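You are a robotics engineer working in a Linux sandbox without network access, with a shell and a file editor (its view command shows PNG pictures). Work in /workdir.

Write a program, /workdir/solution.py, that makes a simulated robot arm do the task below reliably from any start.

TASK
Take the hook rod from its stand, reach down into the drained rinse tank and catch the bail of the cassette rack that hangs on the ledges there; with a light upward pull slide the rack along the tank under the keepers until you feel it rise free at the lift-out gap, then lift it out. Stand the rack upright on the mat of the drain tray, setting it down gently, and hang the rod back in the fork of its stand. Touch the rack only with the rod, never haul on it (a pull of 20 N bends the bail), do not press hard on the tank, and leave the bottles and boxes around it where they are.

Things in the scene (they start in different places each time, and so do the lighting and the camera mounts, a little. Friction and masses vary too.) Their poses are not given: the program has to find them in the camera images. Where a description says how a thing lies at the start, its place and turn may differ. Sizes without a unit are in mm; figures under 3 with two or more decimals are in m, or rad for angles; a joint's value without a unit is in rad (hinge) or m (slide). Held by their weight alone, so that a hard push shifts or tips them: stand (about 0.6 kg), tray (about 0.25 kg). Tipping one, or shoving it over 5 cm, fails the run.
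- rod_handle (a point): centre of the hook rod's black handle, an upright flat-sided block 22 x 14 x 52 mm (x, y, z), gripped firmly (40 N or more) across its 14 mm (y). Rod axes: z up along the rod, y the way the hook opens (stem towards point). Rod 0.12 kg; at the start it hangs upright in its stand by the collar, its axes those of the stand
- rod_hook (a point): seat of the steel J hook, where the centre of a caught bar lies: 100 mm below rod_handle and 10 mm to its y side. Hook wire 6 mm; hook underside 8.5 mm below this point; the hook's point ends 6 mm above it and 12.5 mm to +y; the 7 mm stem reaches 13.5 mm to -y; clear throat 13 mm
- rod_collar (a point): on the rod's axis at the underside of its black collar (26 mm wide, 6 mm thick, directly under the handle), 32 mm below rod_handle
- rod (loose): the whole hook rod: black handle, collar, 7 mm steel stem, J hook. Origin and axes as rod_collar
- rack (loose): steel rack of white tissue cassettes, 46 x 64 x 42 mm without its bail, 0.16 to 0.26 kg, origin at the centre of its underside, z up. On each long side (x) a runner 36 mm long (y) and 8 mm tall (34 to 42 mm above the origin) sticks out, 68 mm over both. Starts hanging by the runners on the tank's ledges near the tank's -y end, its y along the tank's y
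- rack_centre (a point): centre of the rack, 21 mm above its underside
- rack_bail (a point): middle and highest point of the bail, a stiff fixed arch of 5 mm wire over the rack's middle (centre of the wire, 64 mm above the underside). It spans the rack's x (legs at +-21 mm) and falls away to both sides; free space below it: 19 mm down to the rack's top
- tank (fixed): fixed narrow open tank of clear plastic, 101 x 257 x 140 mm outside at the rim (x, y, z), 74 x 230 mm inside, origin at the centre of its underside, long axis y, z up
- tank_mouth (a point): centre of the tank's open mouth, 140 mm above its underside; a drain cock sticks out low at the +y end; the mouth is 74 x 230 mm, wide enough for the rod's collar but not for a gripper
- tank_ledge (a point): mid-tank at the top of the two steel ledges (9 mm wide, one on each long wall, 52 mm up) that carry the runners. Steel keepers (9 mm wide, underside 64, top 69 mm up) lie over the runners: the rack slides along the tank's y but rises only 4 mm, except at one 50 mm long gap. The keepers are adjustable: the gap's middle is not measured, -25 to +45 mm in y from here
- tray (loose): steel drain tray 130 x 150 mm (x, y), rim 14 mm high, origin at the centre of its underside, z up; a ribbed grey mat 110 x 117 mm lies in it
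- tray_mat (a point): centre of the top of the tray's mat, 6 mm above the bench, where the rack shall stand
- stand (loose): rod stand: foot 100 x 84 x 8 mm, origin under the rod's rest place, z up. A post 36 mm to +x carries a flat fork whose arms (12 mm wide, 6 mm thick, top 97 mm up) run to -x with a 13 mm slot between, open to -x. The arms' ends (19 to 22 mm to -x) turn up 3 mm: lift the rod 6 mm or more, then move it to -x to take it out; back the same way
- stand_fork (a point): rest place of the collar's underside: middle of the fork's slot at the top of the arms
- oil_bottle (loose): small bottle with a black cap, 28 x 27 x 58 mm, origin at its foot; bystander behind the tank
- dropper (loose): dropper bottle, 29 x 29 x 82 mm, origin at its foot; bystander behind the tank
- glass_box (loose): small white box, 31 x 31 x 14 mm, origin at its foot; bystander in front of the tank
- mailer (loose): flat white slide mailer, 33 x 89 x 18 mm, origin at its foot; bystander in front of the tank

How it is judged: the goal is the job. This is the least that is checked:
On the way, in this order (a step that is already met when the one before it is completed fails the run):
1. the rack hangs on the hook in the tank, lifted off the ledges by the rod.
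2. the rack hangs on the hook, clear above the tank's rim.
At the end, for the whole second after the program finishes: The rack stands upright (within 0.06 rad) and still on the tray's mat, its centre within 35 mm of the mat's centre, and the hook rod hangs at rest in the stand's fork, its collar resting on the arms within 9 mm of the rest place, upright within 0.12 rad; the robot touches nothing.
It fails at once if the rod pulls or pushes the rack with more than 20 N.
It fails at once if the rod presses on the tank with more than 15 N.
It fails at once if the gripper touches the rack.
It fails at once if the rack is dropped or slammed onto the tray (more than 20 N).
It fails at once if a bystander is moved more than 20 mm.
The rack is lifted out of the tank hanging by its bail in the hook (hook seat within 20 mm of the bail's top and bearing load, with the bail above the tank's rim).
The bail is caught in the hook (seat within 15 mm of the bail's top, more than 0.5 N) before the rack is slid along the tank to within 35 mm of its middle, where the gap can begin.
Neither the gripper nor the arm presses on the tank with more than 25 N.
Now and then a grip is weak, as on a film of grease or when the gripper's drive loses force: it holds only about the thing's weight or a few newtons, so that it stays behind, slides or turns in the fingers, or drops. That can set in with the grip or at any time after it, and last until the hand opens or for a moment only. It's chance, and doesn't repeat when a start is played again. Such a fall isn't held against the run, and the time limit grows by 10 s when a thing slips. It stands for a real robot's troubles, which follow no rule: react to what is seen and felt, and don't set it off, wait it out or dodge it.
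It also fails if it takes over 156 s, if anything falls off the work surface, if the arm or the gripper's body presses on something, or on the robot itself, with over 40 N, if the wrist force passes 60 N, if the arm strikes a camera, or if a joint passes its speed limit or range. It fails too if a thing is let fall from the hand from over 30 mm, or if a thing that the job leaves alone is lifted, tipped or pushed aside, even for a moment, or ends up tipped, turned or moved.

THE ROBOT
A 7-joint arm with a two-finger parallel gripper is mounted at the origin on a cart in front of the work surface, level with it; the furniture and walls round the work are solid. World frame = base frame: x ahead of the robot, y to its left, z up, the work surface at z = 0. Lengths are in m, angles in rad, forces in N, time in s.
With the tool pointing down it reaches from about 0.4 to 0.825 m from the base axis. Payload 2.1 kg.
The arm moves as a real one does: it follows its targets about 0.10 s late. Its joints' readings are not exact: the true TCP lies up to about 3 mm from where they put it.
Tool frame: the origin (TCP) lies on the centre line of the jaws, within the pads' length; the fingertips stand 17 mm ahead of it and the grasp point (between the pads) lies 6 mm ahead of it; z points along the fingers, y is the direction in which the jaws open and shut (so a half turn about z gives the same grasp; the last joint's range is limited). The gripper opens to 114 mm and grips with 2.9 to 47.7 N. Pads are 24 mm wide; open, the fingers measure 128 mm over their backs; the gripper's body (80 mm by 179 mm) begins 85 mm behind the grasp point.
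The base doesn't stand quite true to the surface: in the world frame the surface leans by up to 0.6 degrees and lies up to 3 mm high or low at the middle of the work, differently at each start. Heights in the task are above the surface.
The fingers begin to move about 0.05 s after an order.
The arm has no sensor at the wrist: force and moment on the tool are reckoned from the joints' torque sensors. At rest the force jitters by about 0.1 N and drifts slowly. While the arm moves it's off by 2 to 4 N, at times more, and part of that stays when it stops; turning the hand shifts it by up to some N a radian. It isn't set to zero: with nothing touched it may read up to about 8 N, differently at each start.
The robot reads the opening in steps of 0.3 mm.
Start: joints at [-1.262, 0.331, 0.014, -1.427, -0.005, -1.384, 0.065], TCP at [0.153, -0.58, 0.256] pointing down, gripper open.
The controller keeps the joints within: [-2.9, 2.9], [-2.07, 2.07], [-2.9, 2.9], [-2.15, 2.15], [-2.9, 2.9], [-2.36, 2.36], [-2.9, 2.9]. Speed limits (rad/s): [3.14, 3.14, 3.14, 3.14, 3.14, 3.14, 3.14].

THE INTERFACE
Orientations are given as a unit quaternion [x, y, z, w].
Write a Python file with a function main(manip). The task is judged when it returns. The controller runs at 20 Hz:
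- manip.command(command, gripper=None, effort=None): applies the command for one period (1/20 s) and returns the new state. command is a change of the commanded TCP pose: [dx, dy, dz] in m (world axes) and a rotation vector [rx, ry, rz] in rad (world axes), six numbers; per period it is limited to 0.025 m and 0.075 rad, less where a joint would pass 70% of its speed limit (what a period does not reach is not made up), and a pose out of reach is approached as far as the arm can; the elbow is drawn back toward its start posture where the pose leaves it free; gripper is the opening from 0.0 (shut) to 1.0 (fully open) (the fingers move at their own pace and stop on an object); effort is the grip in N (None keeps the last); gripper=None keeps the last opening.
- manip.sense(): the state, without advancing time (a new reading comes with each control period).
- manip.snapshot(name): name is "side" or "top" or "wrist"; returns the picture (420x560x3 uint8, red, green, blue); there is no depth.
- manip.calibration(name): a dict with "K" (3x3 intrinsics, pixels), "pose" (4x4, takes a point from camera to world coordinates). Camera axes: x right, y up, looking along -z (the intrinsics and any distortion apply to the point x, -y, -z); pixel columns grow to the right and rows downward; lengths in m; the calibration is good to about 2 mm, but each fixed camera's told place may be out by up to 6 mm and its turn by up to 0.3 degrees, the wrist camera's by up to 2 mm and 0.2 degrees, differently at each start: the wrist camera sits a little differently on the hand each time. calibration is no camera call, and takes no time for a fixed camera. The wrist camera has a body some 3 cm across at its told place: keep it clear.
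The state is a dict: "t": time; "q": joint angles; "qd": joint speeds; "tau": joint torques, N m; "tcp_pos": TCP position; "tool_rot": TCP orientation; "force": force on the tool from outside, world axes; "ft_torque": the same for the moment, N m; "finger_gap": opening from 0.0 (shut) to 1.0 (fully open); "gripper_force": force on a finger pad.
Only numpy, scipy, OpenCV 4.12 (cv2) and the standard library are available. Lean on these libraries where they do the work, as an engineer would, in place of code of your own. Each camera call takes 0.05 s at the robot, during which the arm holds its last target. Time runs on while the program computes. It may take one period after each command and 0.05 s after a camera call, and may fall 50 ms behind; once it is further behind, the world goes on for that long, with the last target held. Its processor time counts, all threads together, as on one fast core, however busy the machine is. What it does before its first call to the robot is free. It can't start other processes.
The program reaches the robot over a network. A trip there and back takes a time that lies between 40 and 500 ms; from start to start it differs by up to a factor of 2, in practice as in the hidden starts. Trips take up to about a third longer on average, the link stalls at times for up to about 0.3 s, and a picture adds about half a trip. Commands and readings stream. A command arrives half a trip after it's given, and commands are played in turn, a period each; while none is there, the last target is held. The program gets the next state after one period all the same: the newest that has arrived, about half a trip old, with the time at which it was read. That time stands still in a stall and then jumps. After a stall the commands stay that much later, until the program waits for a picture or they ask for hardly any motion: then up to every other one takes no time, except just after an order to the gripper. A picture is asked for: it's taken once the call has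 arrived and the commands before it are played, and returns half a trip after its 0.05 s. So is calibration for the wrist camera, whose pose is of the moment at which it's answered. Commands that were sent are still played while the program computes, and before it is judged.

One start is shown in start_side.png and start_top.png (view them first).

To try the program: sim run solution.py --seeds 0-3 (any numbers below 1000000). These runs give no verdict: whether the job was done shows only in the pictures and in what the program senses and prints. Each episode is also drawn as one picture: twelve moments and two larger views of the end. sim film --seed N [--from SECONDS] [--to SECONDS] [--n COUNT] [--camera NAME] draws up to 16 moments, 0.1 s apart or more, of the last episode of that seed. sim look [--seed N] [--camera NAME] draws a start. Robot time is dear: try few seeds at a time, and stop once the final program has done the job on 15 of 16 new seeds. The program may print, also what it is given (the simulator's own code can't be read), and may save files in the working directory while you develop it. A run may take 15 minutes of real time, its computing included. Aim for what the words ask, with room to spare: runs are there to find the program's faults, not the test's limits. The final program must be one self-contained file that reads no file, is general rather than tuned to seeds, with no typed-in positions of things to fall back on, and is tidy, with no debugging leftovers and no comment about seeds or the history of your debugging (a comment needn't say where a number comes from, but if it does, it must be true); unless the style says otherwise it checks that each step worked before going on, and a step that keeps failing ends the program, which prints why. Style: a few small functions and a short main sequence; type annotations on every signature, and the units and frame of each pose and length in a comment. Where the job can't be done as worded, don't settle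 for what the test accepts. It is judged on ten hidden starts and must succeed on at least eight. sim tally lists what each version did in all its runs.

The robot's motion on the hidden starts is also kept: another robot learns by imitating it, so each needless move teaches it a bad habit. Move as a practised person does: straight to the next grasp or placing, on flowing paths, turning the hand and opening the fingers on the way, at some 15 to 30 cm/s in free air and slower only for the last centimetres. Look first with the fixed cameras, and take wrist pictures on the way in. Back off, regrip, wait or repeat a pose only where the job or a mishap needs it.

View /workdir/start_side.png

View /workdir/start_top.png

```bash
cd /workdir; ls -la; sim --help; sim run --help; sim look --help; sim film --help; nproc; python3 -V
```

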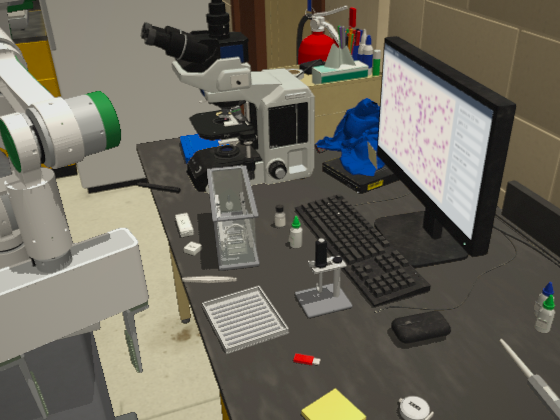

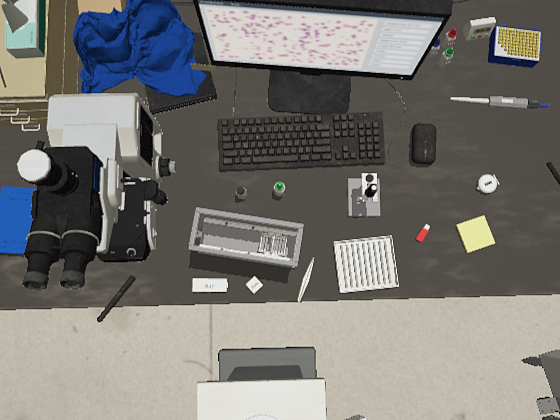

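```text
total 656
drwxr-xr-x  3 agent agent   4096 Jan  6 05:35 .
drwxr-xr-x 23 root  root    4096 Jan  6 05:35 ..
drwxr-xr-x  2 agent agent   4096 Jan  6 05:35 pics
-rw-r--r--  1 agent agent 309720 Jan  1  1970 start_side.png
-rw-r--r--  1 agent agent 345938 Jan  1  1970 start_top.png
usage: sim [-h] {run,look,film,tally} ...

positional arguments:
  {run,look,film,tally}

options:
  -h, --help            show this help message and exit
usage: sim run [-h] [--seeds SEEDS] [--film] program

positional arguments:
  program

options:
  -h, --help     show this help message and exit
  --seeds SEEDS
  --film
usage: sim look [-h] [--seed SEED] [--camera CAMERA]

options:
  -h, --help       show this help message and exit
  --seed SEED
  --camera CAMERA
usage: sim film [-h] [--seed SEED] [--from START] [--to STOP] [--n N]
                [--camera CAMERA]

options:
  -h, --help       show this help message and exit
  --seed SEED
  --from START
  --to STOP
  --n N
  --camera CAMERA
4
Python 3.13.15
```

```bash
cd /workdir; mkdir -p d; cat > probe.py <<'E'
import numpy as np, cv2, pickle, time, os
def main(m):
    out={}
    for n in ("top","side","wrist"):
        out[n]=(m.snapshot(n),m.calibration(n))
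    out['s']=m.sense()
    print(out['s']); print([out[n][1] for n in ("top","side","wrist")])
    i=len([f for f in os.listdir('/workdir/d') if f.startswith('p')])
    pickle.dump(out,open(f'/workdir/d/p{time.time():.3f}.pkl','wb'))
E
sim run probe.py --seeds 0-1; ls d pics; sim look --seed 3; sim tally
```

```text
seed 0: ran (3.82 s)
  peaks (forces smoothed over 0.04 s; joint_speed as a share of its limit): {'wrist_N': 0.01, 'joint_speed': 0.0}
  printed:
    {'t': 2.2833, 'q': array([-1.26176261e+00,  3.34757119e-01,  1.73643201e-02, -1.42720367e+00,
            8.52144201e-06, -1.38368896e+00,  6.55185883e-02]), 'qd': array([-0.00159372, -0.00024642, -0.00058225,  0.00034591, -0.00033929,
            0.00060047,  0.00033775]), 'tau': array([-1.60737524e+00, -2.09004929e+01, -2.35255032e+00,  1.41412946e+01,
           -1.25307411e+00,  1.98213699e-02,  1.33446928e-01]), 'tcp_pos': array([ 0.15633638, -0.57957459,  0.25278129]), 'tool_rot': array([ 7.92777811e-01, -6.09500749e-01, -7.71999605e-05, -3.48914952e-03]), 'force': array([ 2.24835204,  1.44434769, -2.98525524]), 'ft_torque': array([ 0.26966025, -0.2513891 ,  0.07568718]), 'gripper_force': 0.0, 'finger_gap': 1.0000176149374669}
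    [{'K': array([[543.35965328,   0.        , 282.35961452],
           [  0.        , 543.35965328, 213.98807947],
           [  0.        ,   0.        ,   1.        ]]), 'pose': array([[ 0.00259301,  0.98397771, -0.17827265,  0.34488987],
           [-0.99999143,  0.00197587, -0.00363923, -0.04652119],
           [-0.00322868,  0.17828056,  0.9839744 ,  1.40278358],
           [ 0.        ,  0.        ,  0.        ,  1.        ]])}, {'K': array([[569.88458266,   0.        , 280.73290005],
           [  0.        , 569.88458266, 209.34566392],
           [  0.        ,   0.        ,   1.        ]]), 'pose': array([[ 0.94282921,  0.18892539, -0.27455467,  0.20154911],
           [-0.33250387,  0.47717198, -0.813479  , -1.1324711 ],
           [-0.02267705,  0.85826226,  0.5127101 ,  0.78124649],
           [ 0.        ,  0.        ,  0.        ,  1.        ]])}, {'K': array([[310.94486221,   0.        , 278.43412701],
           [  0.        , 310.94486221, 208.02954363],
           [  0.        ,   0.        ,   1.        ]]), 'pose': array([[-0.96661317,  0.24702186,  0.0681116 ,  0.19029613],
           [-0.25617396, -0.92555969, -0.27877259, -0.65901093],
           [-0.00582157, -0.28691368,  0.95793875,  0.41476832],
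           [ 0.        ,  0.        ,  0.        ,  1.        ]])}]
seed 1: ran (4.33 s)
  peaks (forces smoothed over 0.04 s; joint_speed as a share of its limit): {'wrist_N': 0.71, 'joint_speed': 0.01}
  printed:
    {'t': 2.7833, 'q': array([-1.26355605e+00,  3.34757898e-01,  1.71955580e-02, -1.43149060e+00,
           -2.33913521e-04, -1.38029762e+00,  6.47794911e-02]), 'qd': array([ 4.48241594e-04, -5.70117694e-05,  2.78064087e-04, -5.94702178e-04,
           -1.00744390e-04, -3.42316032e-04,  1.59033882e-03]), 'tau': array([  1.26814818, -19.75838758,   0.09915888,  10.26376549,
            -0.1384359 ,   0.02302343,  -0.16274674]), 'tcp_pos': array([ 0.15493069, -0.57926384,  0.2508959 ]), 'tool_rot': array([ 7.92422214e-01, -6.09962025e-01, -5.26680553e-04, -3.61750169e-03]), 'force': array([-0.61096729, -0.71972721, -0.79285727]), 'ft_torque': array([ 0.04835701, -0.025881  , -0.10634044]), 'gripper_force': 0.0, 'finger_gap': 1.0000176149374669}
    [{'K': array([[543.35965328,   0.        , 282.35961452],
           [  0.        , 543.35965328, 213.98807947],
           [  0.        ,   0.        ,   1.        ]]), 'pose': array([[-0.01905843,  0.98909379, -0.14604879,  0.35598508],
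           [-0.99980838, -0.0182006 ,  0.00720772, -0.04863957],
           [ 0.00447094,  0.14615817,  0.98925113,  1.39718242],
           [ 0.        ,  0.        ,  0.        ,  1.        ]])}, {'K': array([[569.88458266,   0.        , 280.73290005],
           [  0.        , 569.88458266, 209.34566392],
           [  0.        ,   0.        ,   1.        ]]), 'pose': array([[ 0.94812918,  0.18763085, -0.25660423,  0.22570247],
           [-0.31742535,  0.51541244, -0.7959844 , -1.12267081],
           [-0.01709422,  0.83614872,  0.54823636,  0.81100382],
           [ 0.        ,  0.        ,  0.        ,  1.        ]])}, {'K': array([[310.94486221,   0.        , 278.43412701],
           [  0.        , 310.94486221, 208.02954363],
           [  0.        ,   0.        ,   1.        ]]), 'pose': array([[-0.96691454,  0.24578064,  0.06832387,  0.18888462],
           [-0.25504185, -0.92563131, -0.2795717 , -0.65886304],
           [-0.0054706 , -0.28774738,  0.95769072,  0.41280666],
           [ 0.        ,  0.        ,  0.        ,  1.        ]])}]
2 run
d:
p1799213723.236.pkl
p1799213723.765.pkl

pics:
picture: /workdir/pics/look_1.png
version 1, probe.py: 2 runs, on seeds 0-1; peak wrist force 1 N, highest fall 0 mm, largest shift of a thing to be left alone 0 mm
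The program as it stands hasn't run.
```

```bash
cd /workdir; cat > v.py <<'E'
import pickle,glob,cv2,numpy as np
for i,f in enumerate(sorted(glob.glob('d/p*.pkl'))):
    d=pickle.load(open(f,'rb'))
    t=cv2.resize(d['top'][0][150:320,170:430],None,fx=5,fy=5,interpolation=cv2.INTER_CUBIC)
    s=cv2.resize(d['side'][0][150:360,160:420],None,fx=5,fy=5,interpolation=cv2.INTER_CUBIC)
    cv2.imwrite(f'pics/t{i}.png',t[...,::-1]);cv2.imwrite(f'pics/s{i}.png',s[...,::-1]);cv2.imwrite(f'pics/w{i}.png',d['wrist'][0][...,::-1])
E
python3 v.py; python3 -c "import matplotlib" ; pip list 2>/dev/null
```

View /workdir/pics/look_1.png

View /workdir/pics/t0.png

View /workdir/pics/s0.png

View /workdir/pics/w0.png

```text
Traceback (most recent call last):
  File "<string>", line 1, in <module>
    import matplotlib
ModuleNotFoundError: No module named 'matplotlib'
```

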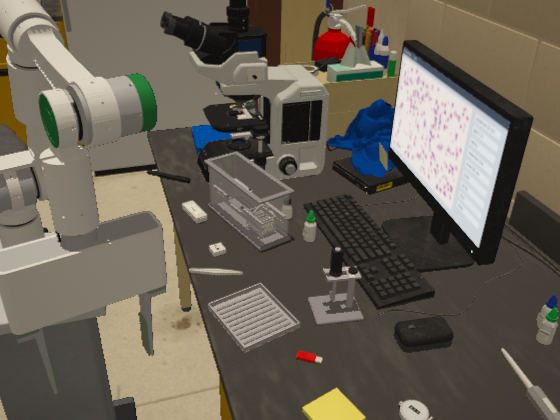

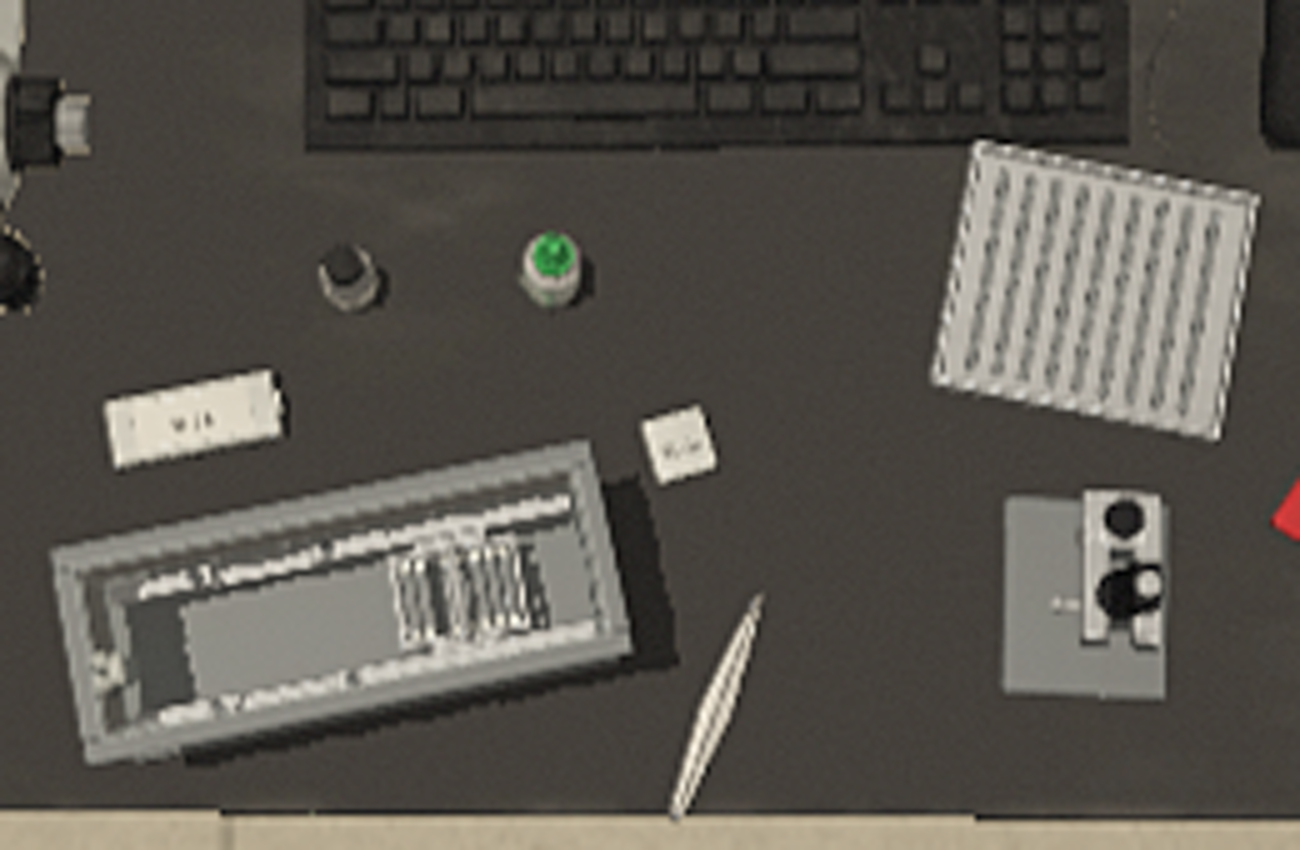

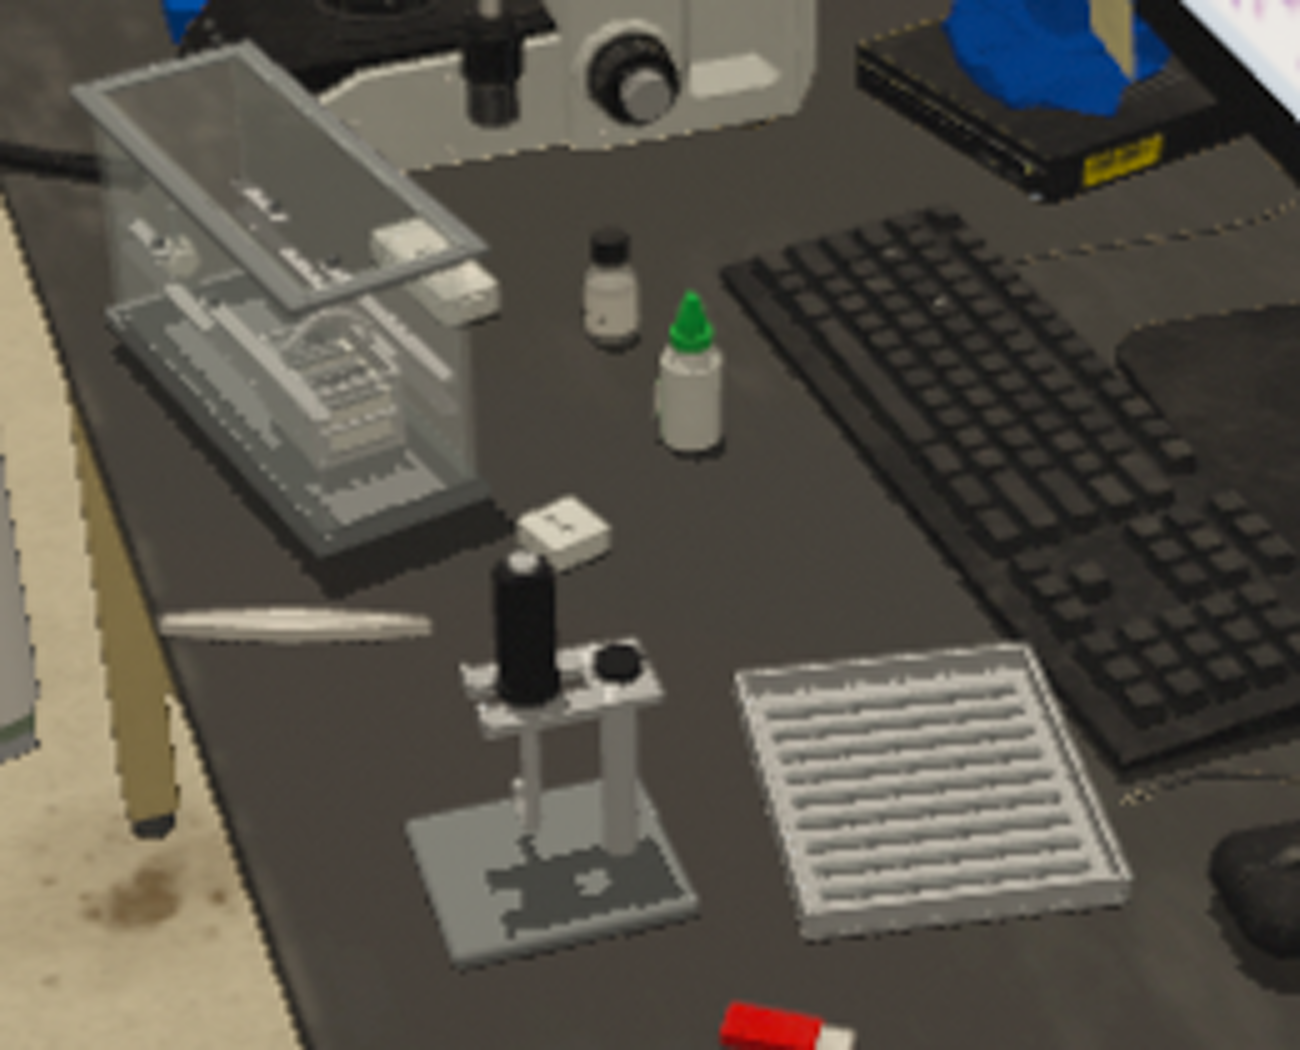

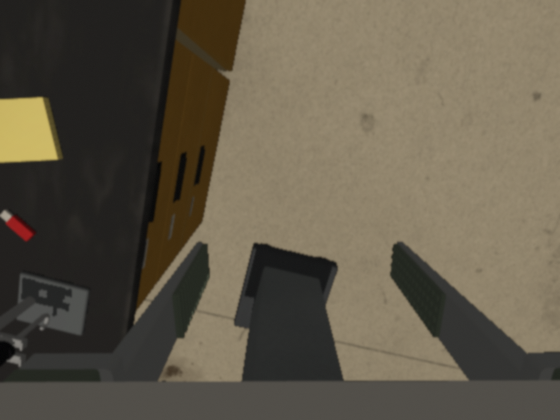

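```bash
cd /workdir; mkdir -p L; for s in $(seq 0 23); do for c in top side; do p=$(sim look --seed $s --camera $c | awk '{print $2}'); mv $p L/${c}_$s.png; done; done; python3 -c "
import cv2,numpy as np
ims=[cv2.resize(cv2.imread(f'L/top_{s}.png')[140:330,150:450],None,fx=1.5,fy=1.5,interpolation=cv2.INTER_CUBIC) for s in range(24)]
cv2.imwrite('pics/m.png',np.vstack([np.hstack(ims[i*4:i*4+4]) for i in range(6)]))
ims=[cv2.resize(cv2.imread(f'L/side_{s}.png')[130:380,130:430],None,fx=1.2,fy=1.2,interpolation=cv2.INTER_CUBIC) for s in range(24)]
cv2.imwrite('pics/m2.png',np.vstack([np.hstack(ims[i*6:i*6+6]) for i in range(4)]))
"; sim tally
```

View /workdir/pics/m.png

View /workdir/pics/m2.png

```text
version 1, probe.py: 2 runs, on seeds 0-1; peak wrist force 1 N, highest fall 0 mm, largest shift of a thing to be left alone 0 mm
The program as it stands hasn't run.
```

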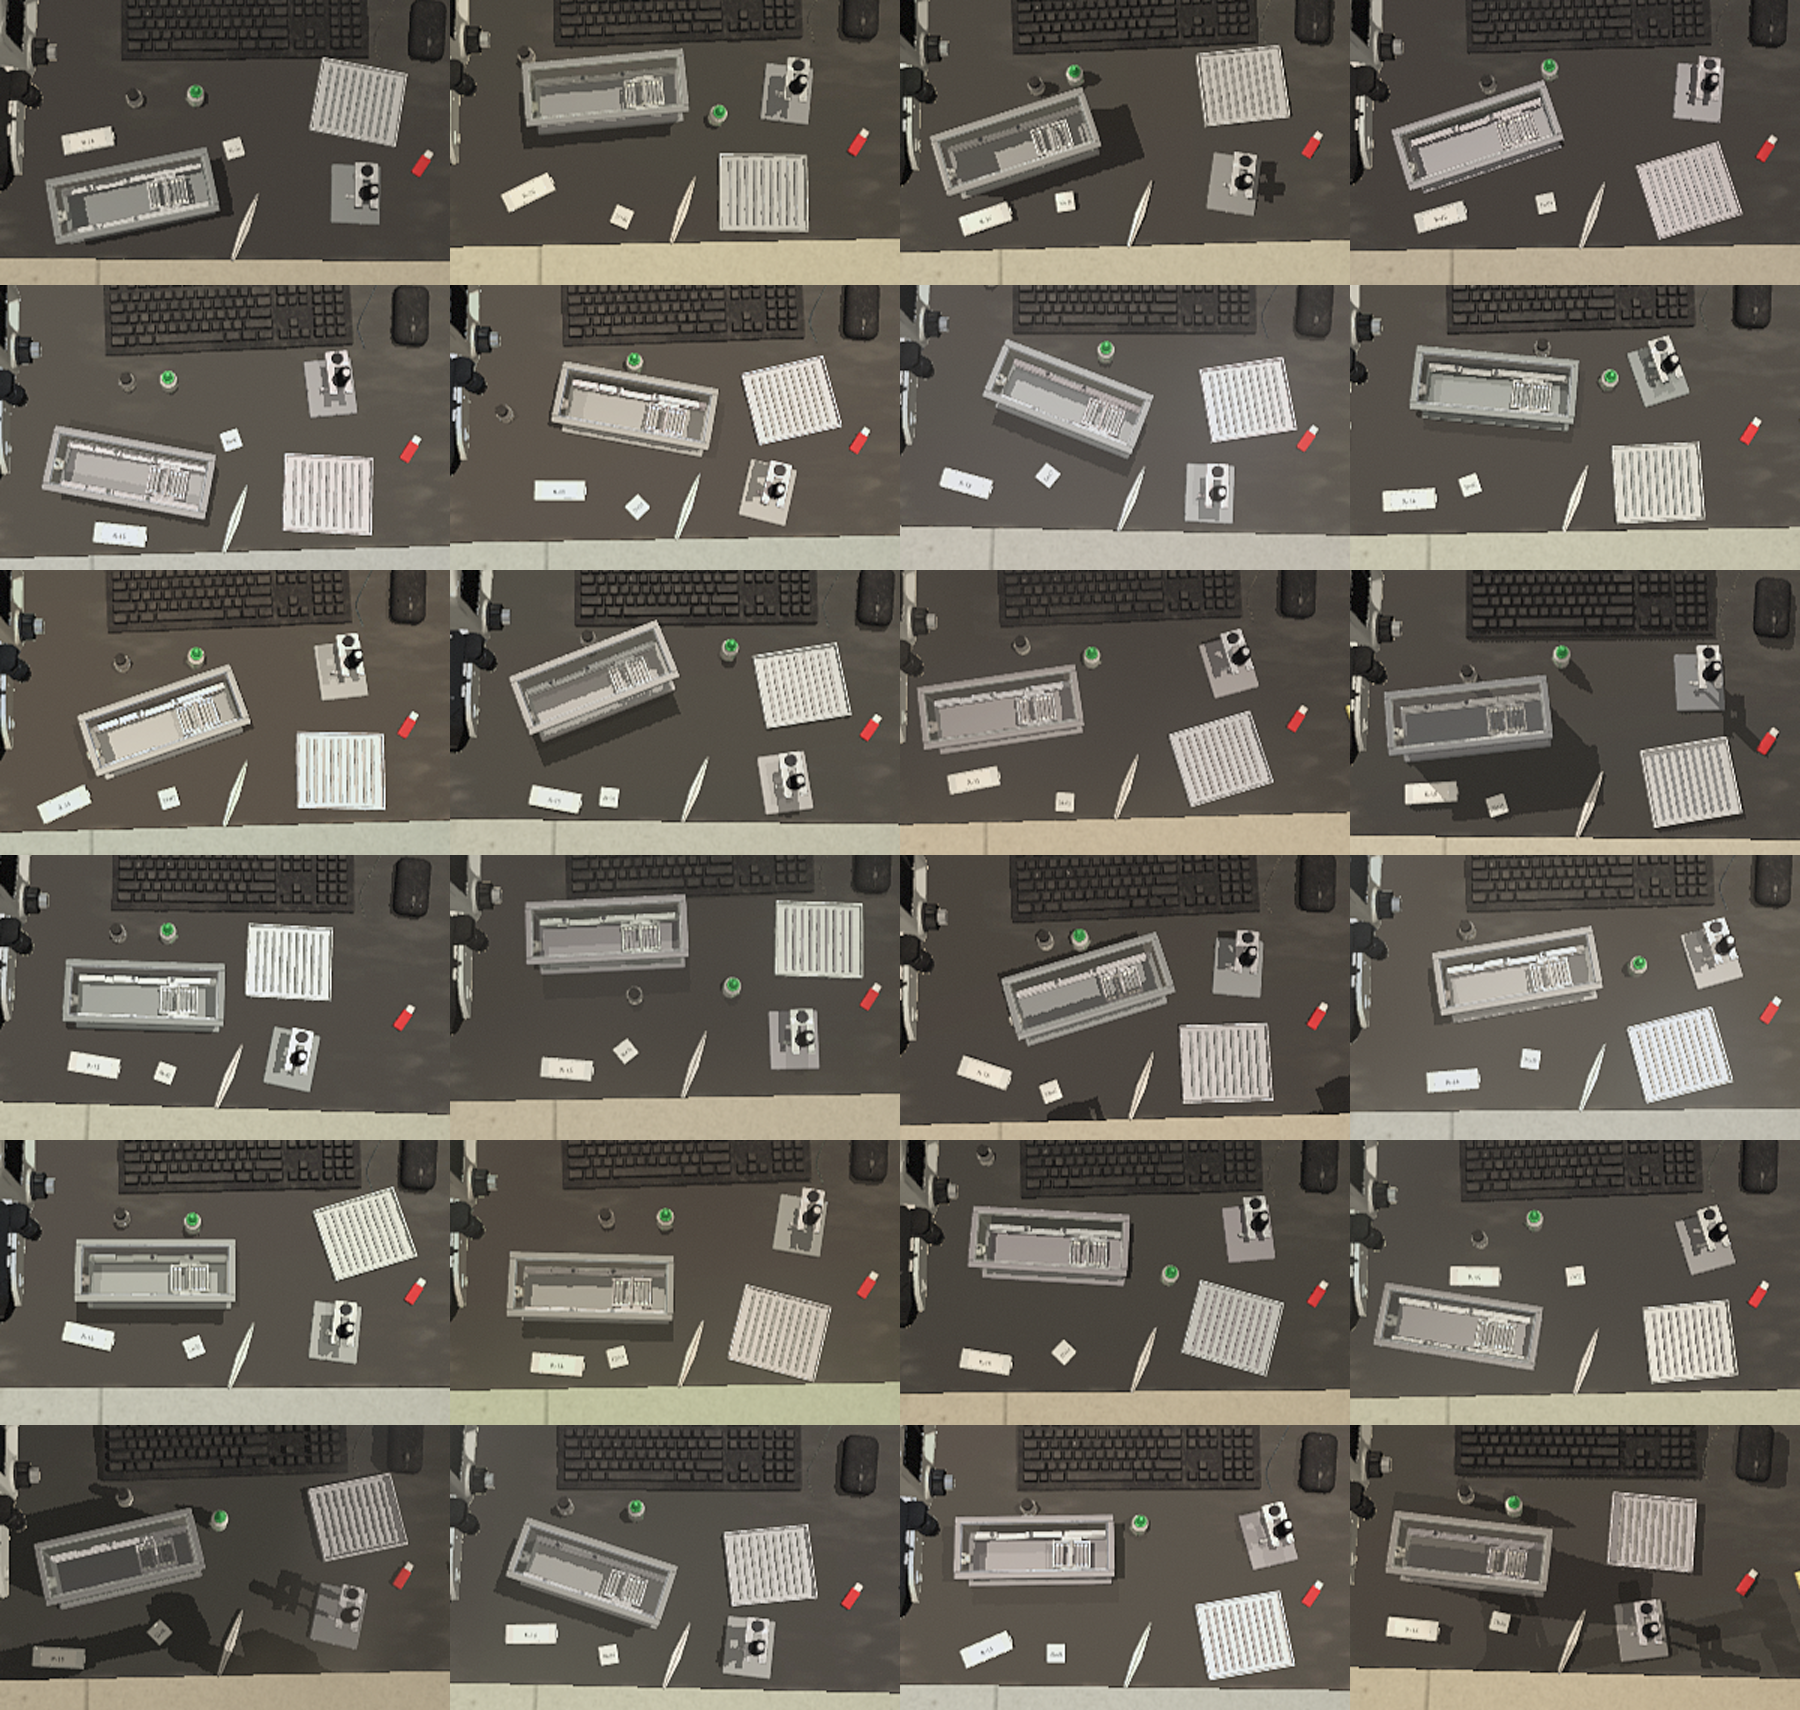

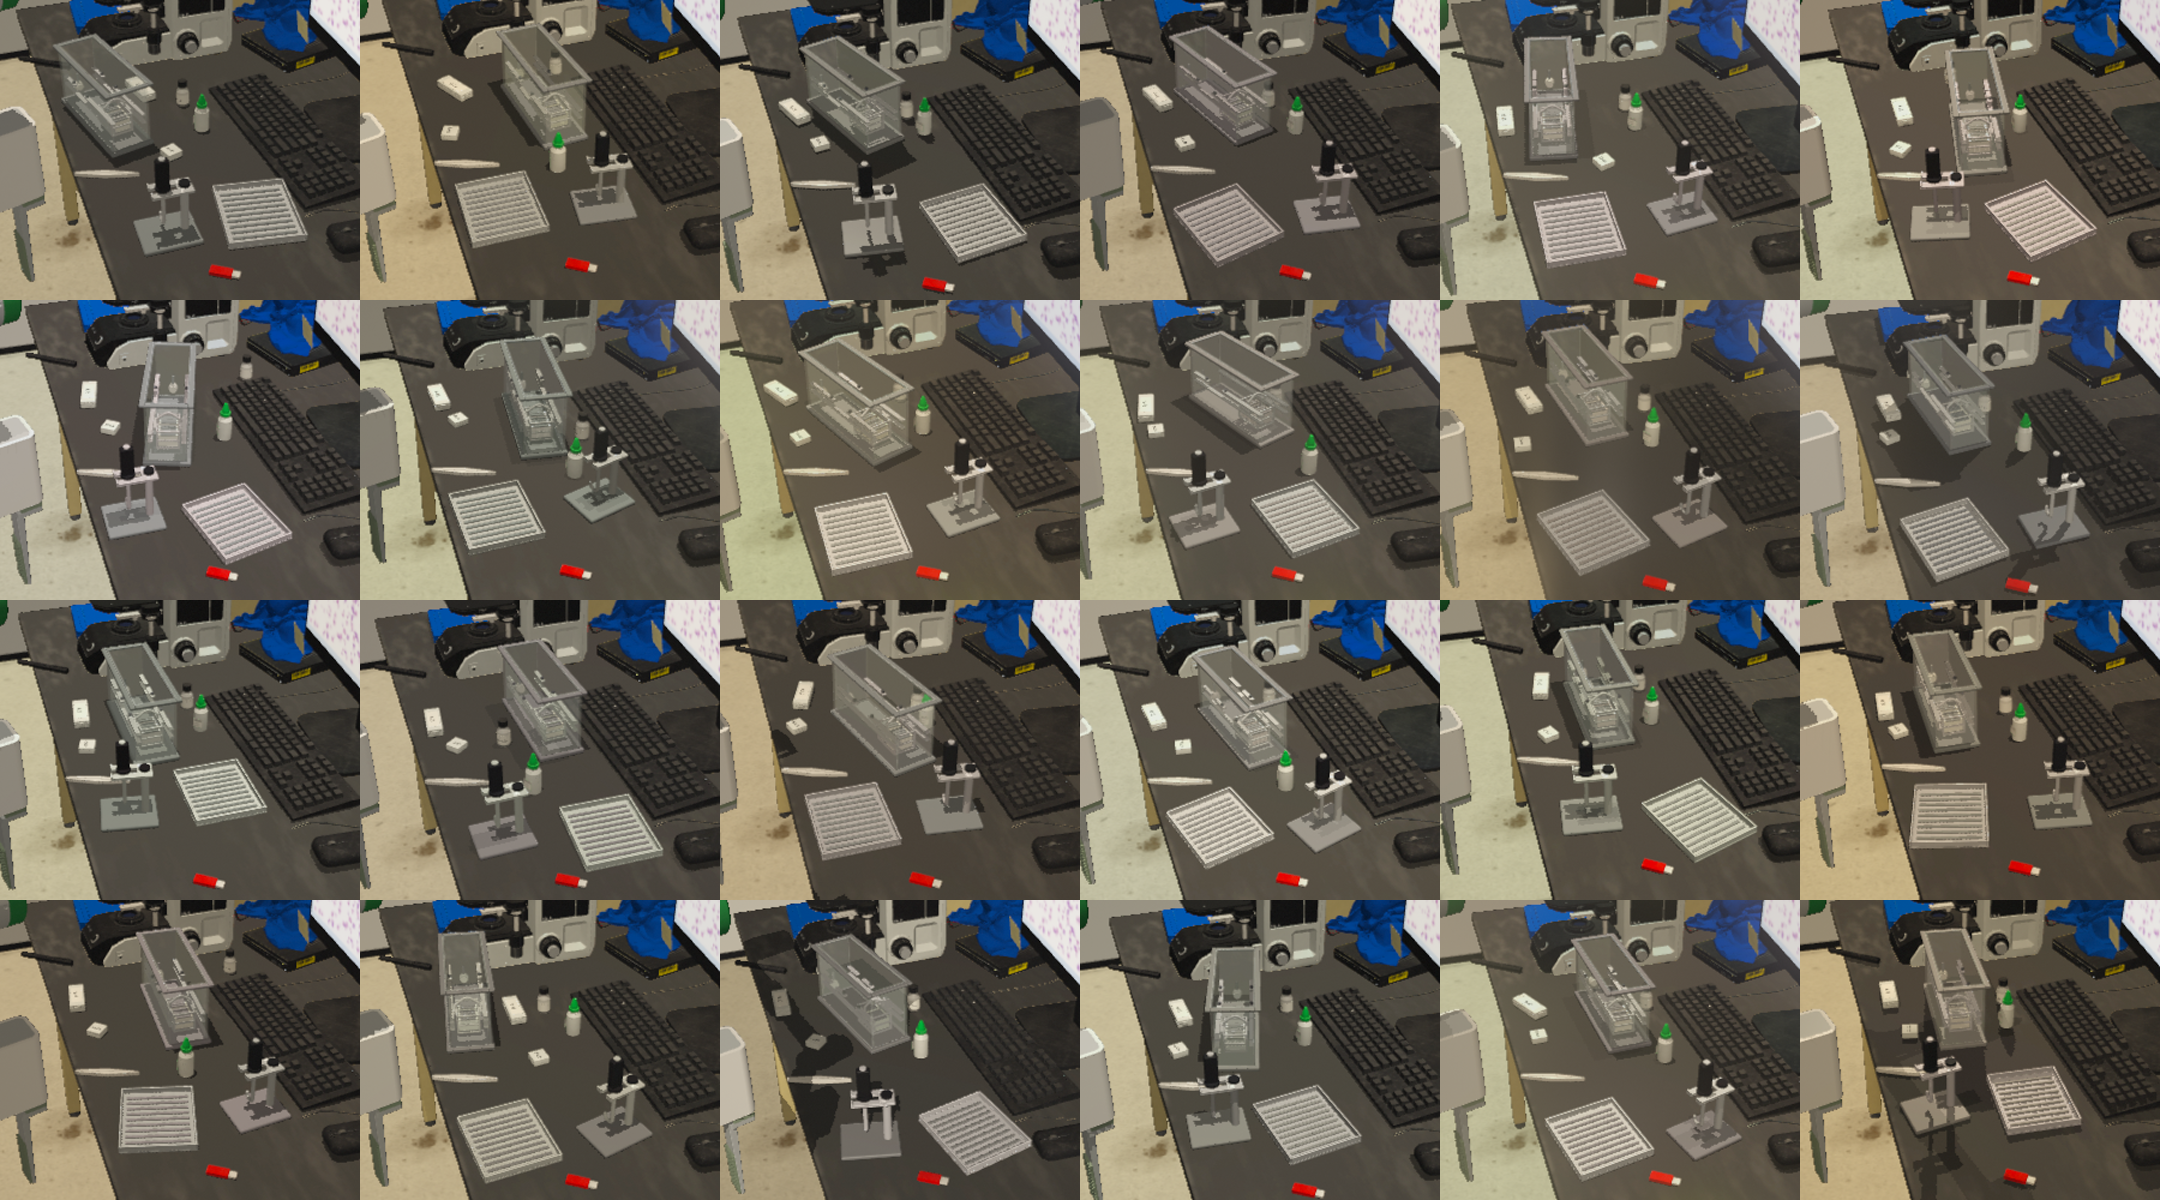

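```bash
cd /workdir; cat > vis.py <<'E'
import numpy as np, cv2
from scipy.spatial.transform import Rotation as Rot
def project(cal, P):
    c=(P-cal['pose'][:3,3])@cal['pose'][:3,:3]*[1,-1,-1]
    u=c@cal['K'].T
    return u[...,:2]/u[...,2:]
def rect(w,h,z,cx=0,cy=0,sign=1,step=.008):
    out=[]
    for ax,(a,b) in enumerate(((w,h),(h,w))):
        for s in (-1,1):
            for t in np.linspace(-b/2+.003,b/2-.003,max(2,int(b/step))):
                p=np.zeros(3);n=np.zeros(2);p[ax]=s*a/2;p[1-ax]=t;p+=[cx,cy,z];n[ax]=-s*sign
                out.append([*p,*n])
    return np.array(out)
TANK=np.vstack([rect(.101,.257,.14,step=.016),rect(.074,.230,.14,sign=-1,step=.016)])
TRAY=rect(.13,.15,.014,step=.012)
STAND=np.vstack([rect(.1,.084,.008),rect(.07,.037,.097,cx=.014)])
def search(img,cal,model):
    g=np.log(cv2.cvtColor(img,cv2.COLOR_RGB2GRAY).astype(np.float32)+10)
    C=.0025;pad=60
    xs=np.arange(.38/C-pad,.80/C+pad)*C; ys=np.arange(-.45/C-pad,.35/C+pad)*C
    X,Y=np.meshgrid(xs,ys,indexing='ij')
    G={}
    for z in set(model[:,2]):
        uv=project(cal,np.dstack([X,Y,X*0+z])).astype(np.float32)
        r=cv2.GaussianBlur(cv2.remap(g,uv,None,cv2.INTER_LINEAR,borderMode=cv2.BORDER_REPLICATE),(0,0),.8)
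        gx,gy=np.gradient(r);m=np.hypot(gx,gy)+.04
        G[z]=gx/m,gy/m
    best=[]
    for yaw in np.radians(np.arange(-42,43,3)):
        R=np.array([[np.cos(yaw),-np.sin(yaw)],[np.sin(yaw),np.cos(yaw)]])
        S=np.zeros((len(xs)-2*pad,len(ys)-2*pad),np.float32)
        for (i,j),z,n in zip(np.rint(model[:,:2]@R.T/C).astype(int)+pad,model[:,2],(model[:,3:]@R.T).astype(np.float32)):
            for k in (0,1): S+=n[k]*G[z][k][i:i+S.shape[0],j:j+S.shape[1]]
        i,j=np.unravel_index(S.argmax(),S.shape)
        s=S[i,j]/len(model); S[max(0,i-25):i+25,max(0,j-25):j+25]=0
        best.append((s,xs[i+pad],ys[j+pad],yaw,S.max()/len(model)))
    return max(best)
if __name__=='__main__':
    import pickle,glob,time
    cal=pickle.load(open(sorted(glob.glob('d/p*.pkl'))[0],'rb'))['top'][1]
    for s in range(24):
        im=cv2.imread(f'L/top_{s}.png')[...,::-1].copy();t=time.time()
        print(s,*[np.round(search(im,cal,m),2) for m in (TANK,TRAY,STAND)],round(time.time()-t,2))
E
python3 vis.py
```

```text
0 [0.71 0.44 0.06 0.21 0.43] [ 0.85  0.62 -0.32 -0.21  0.42] [ 0.61  0.45 -0.31 -0.05  0.41] 0.21
1 [0.7  0.61 0.03 0.1  0.39] [ 0.84  0.46 -0.24  0.    0.47] [ 0.61  0.63 -0.28 -0.1   0.39] 0.21
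2 [0.73 0.53 0.09 0.31 0.42] [ 0.84  0.64 -0.29  0.1   0.41] [ 0.59  0.47 -0.27 -0.21  0.25] 0.21
3 [0.7  0.54 0.07 0.31 0.39] [ 0.85  0.46 -0.28  0.31  0.47] [ 0.66  0.63 -0.3  -0.1   0.31] 0.22
4 [ 0.68  0.46  0.06 -0.16  0.42] [ 0.86  0.43 -0.26 -0.05  0.38] [ 0.67  0.61 -0.27  0.1   0.31] 0.21
5 [ 0.58  0.56 -0.02 -0.16  0.38] [ 0.81  0.59 -0.29  0.21  0.38] [ 0.57  0.43 -0.24 -0.26  0.31] 0.22
6 [ 0.67  0.58  0.01 -0.37  0.4 ] [ 0.82  0.59 -0.3   0.16  0.38] [ 0.61  0.43 -0.23 -0.05  0.35] 0.23
7 [ 0.69  0.6   0.04 -0.1   0.43] [ 0.85  0.45 -0.23  0.05  0.39] [ 0.58  0.64 -0.23  0.26  0.32] 0.22
8 [0.63 0.52 0.02 0.31 0.36] [ 0.84  0.44 -0.28  0.    0.39] [ 0.64  0.62 -0.29  0.1   0.4 ] 0.22
9 [0.66 0.58 0.04 0.37 0.38] [ 0.86  0.59 -0.3   0.16  0.39] [ 0.69  0.42 -0.27  0.1   0.45] 0.22
10 [0.62 0.54 0.12 0.16 0.34] [ 0.81  0.46 -0.25  0.31  0.37] [ 0.6   0.62 -0.27  0.26  0.53] 0.2
11 [0.75 0.52 0.08 0.1  0.44] [ 0.87  0.42 -0.28  0.16  0.48] [ 0.66  0.6  -0.3   0.05  0.42] 0.21
12 [ 0.63  0.53  0.04 -0.05  0.42] [ 0.86  0.6  -0.2  -0.05  0.43] [ 0.65  0.44 -0.2  -0.21  0.29] 0.21
13 [0.73 0.64 0.03 0.05 0.46] [ 0.82  0.65 -0.34 -0.05  0.43] [ 0.59  0.47 -0.29  0.05  0.47] 0.21
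14 [ 0.8   0.55 -0.02  0.31  0.46] [ 0.84  0.43 -0.26  0.05  0.4 ] [ 0.68  0.6  -0.28 -0.1   0.37] 0.21
15 [0.66 0.57 0.01 0.16 0.38] [ 0.8   0.44 -0.26  0.26  0.41] [ 0.69  0.62 -0.32  0.26  0.49] 0.21
16 [0.74 0.55 0.03 0.   0.42] [ 0.85  0.63 -0.33  0.31  0.39] [ 0.59  0.46 -0.28 -0.1   0.31] 0.22
17 [0.65 0.52 0.05 0.   0.4 ] [ 0.82  0.46 -0.26 -0.26  0.45] [ 0.65  0.64 -0.3  -0.16  0.33] 0.21
18 [ 0.63  0.59  0.04 -0.05  0.42] [ 0.86  0.46 -0.27 -0.26  0.44] [ 0.66  0.63 -0.3   0.1   0.32] 0.22
19 [ 0.58  0.46  0.1  -0.16  0.36] [ 0.85  0.44 -0.28  0.1   0.41] [ 0.64  0.61 -0.31  0.26  0.35] 0.22
20 [0.61 0.54 0.08 0.21 0.47] [ 0.84  0.63 -0.32  0.21  0.45] [ 0.51  0.46 -0.28 -0.21  0.27] 0.22
21 [ 0.73  0.52  0.05 -0.31  0.38] [ 0.86  0.55 -0.25  0.1   0.41] [ 0.59  0.4  -0.21 -0.1   0.36] 0.22
22 [0.64 0.56 0.06 0.   0.5 ] [ 0.85  0.43 -0.29  0.16  0.4 ] [ 0.56  0.6  -0.34  0.21  0.56] 0.22
23 [ 0.77  0.55  0.08 -0.1   0.46] [ 0.86  0.6  -0.22 -0.1   0.47] [ 0.56  0.44 -0.2   0.1   0.35] 0.22
```

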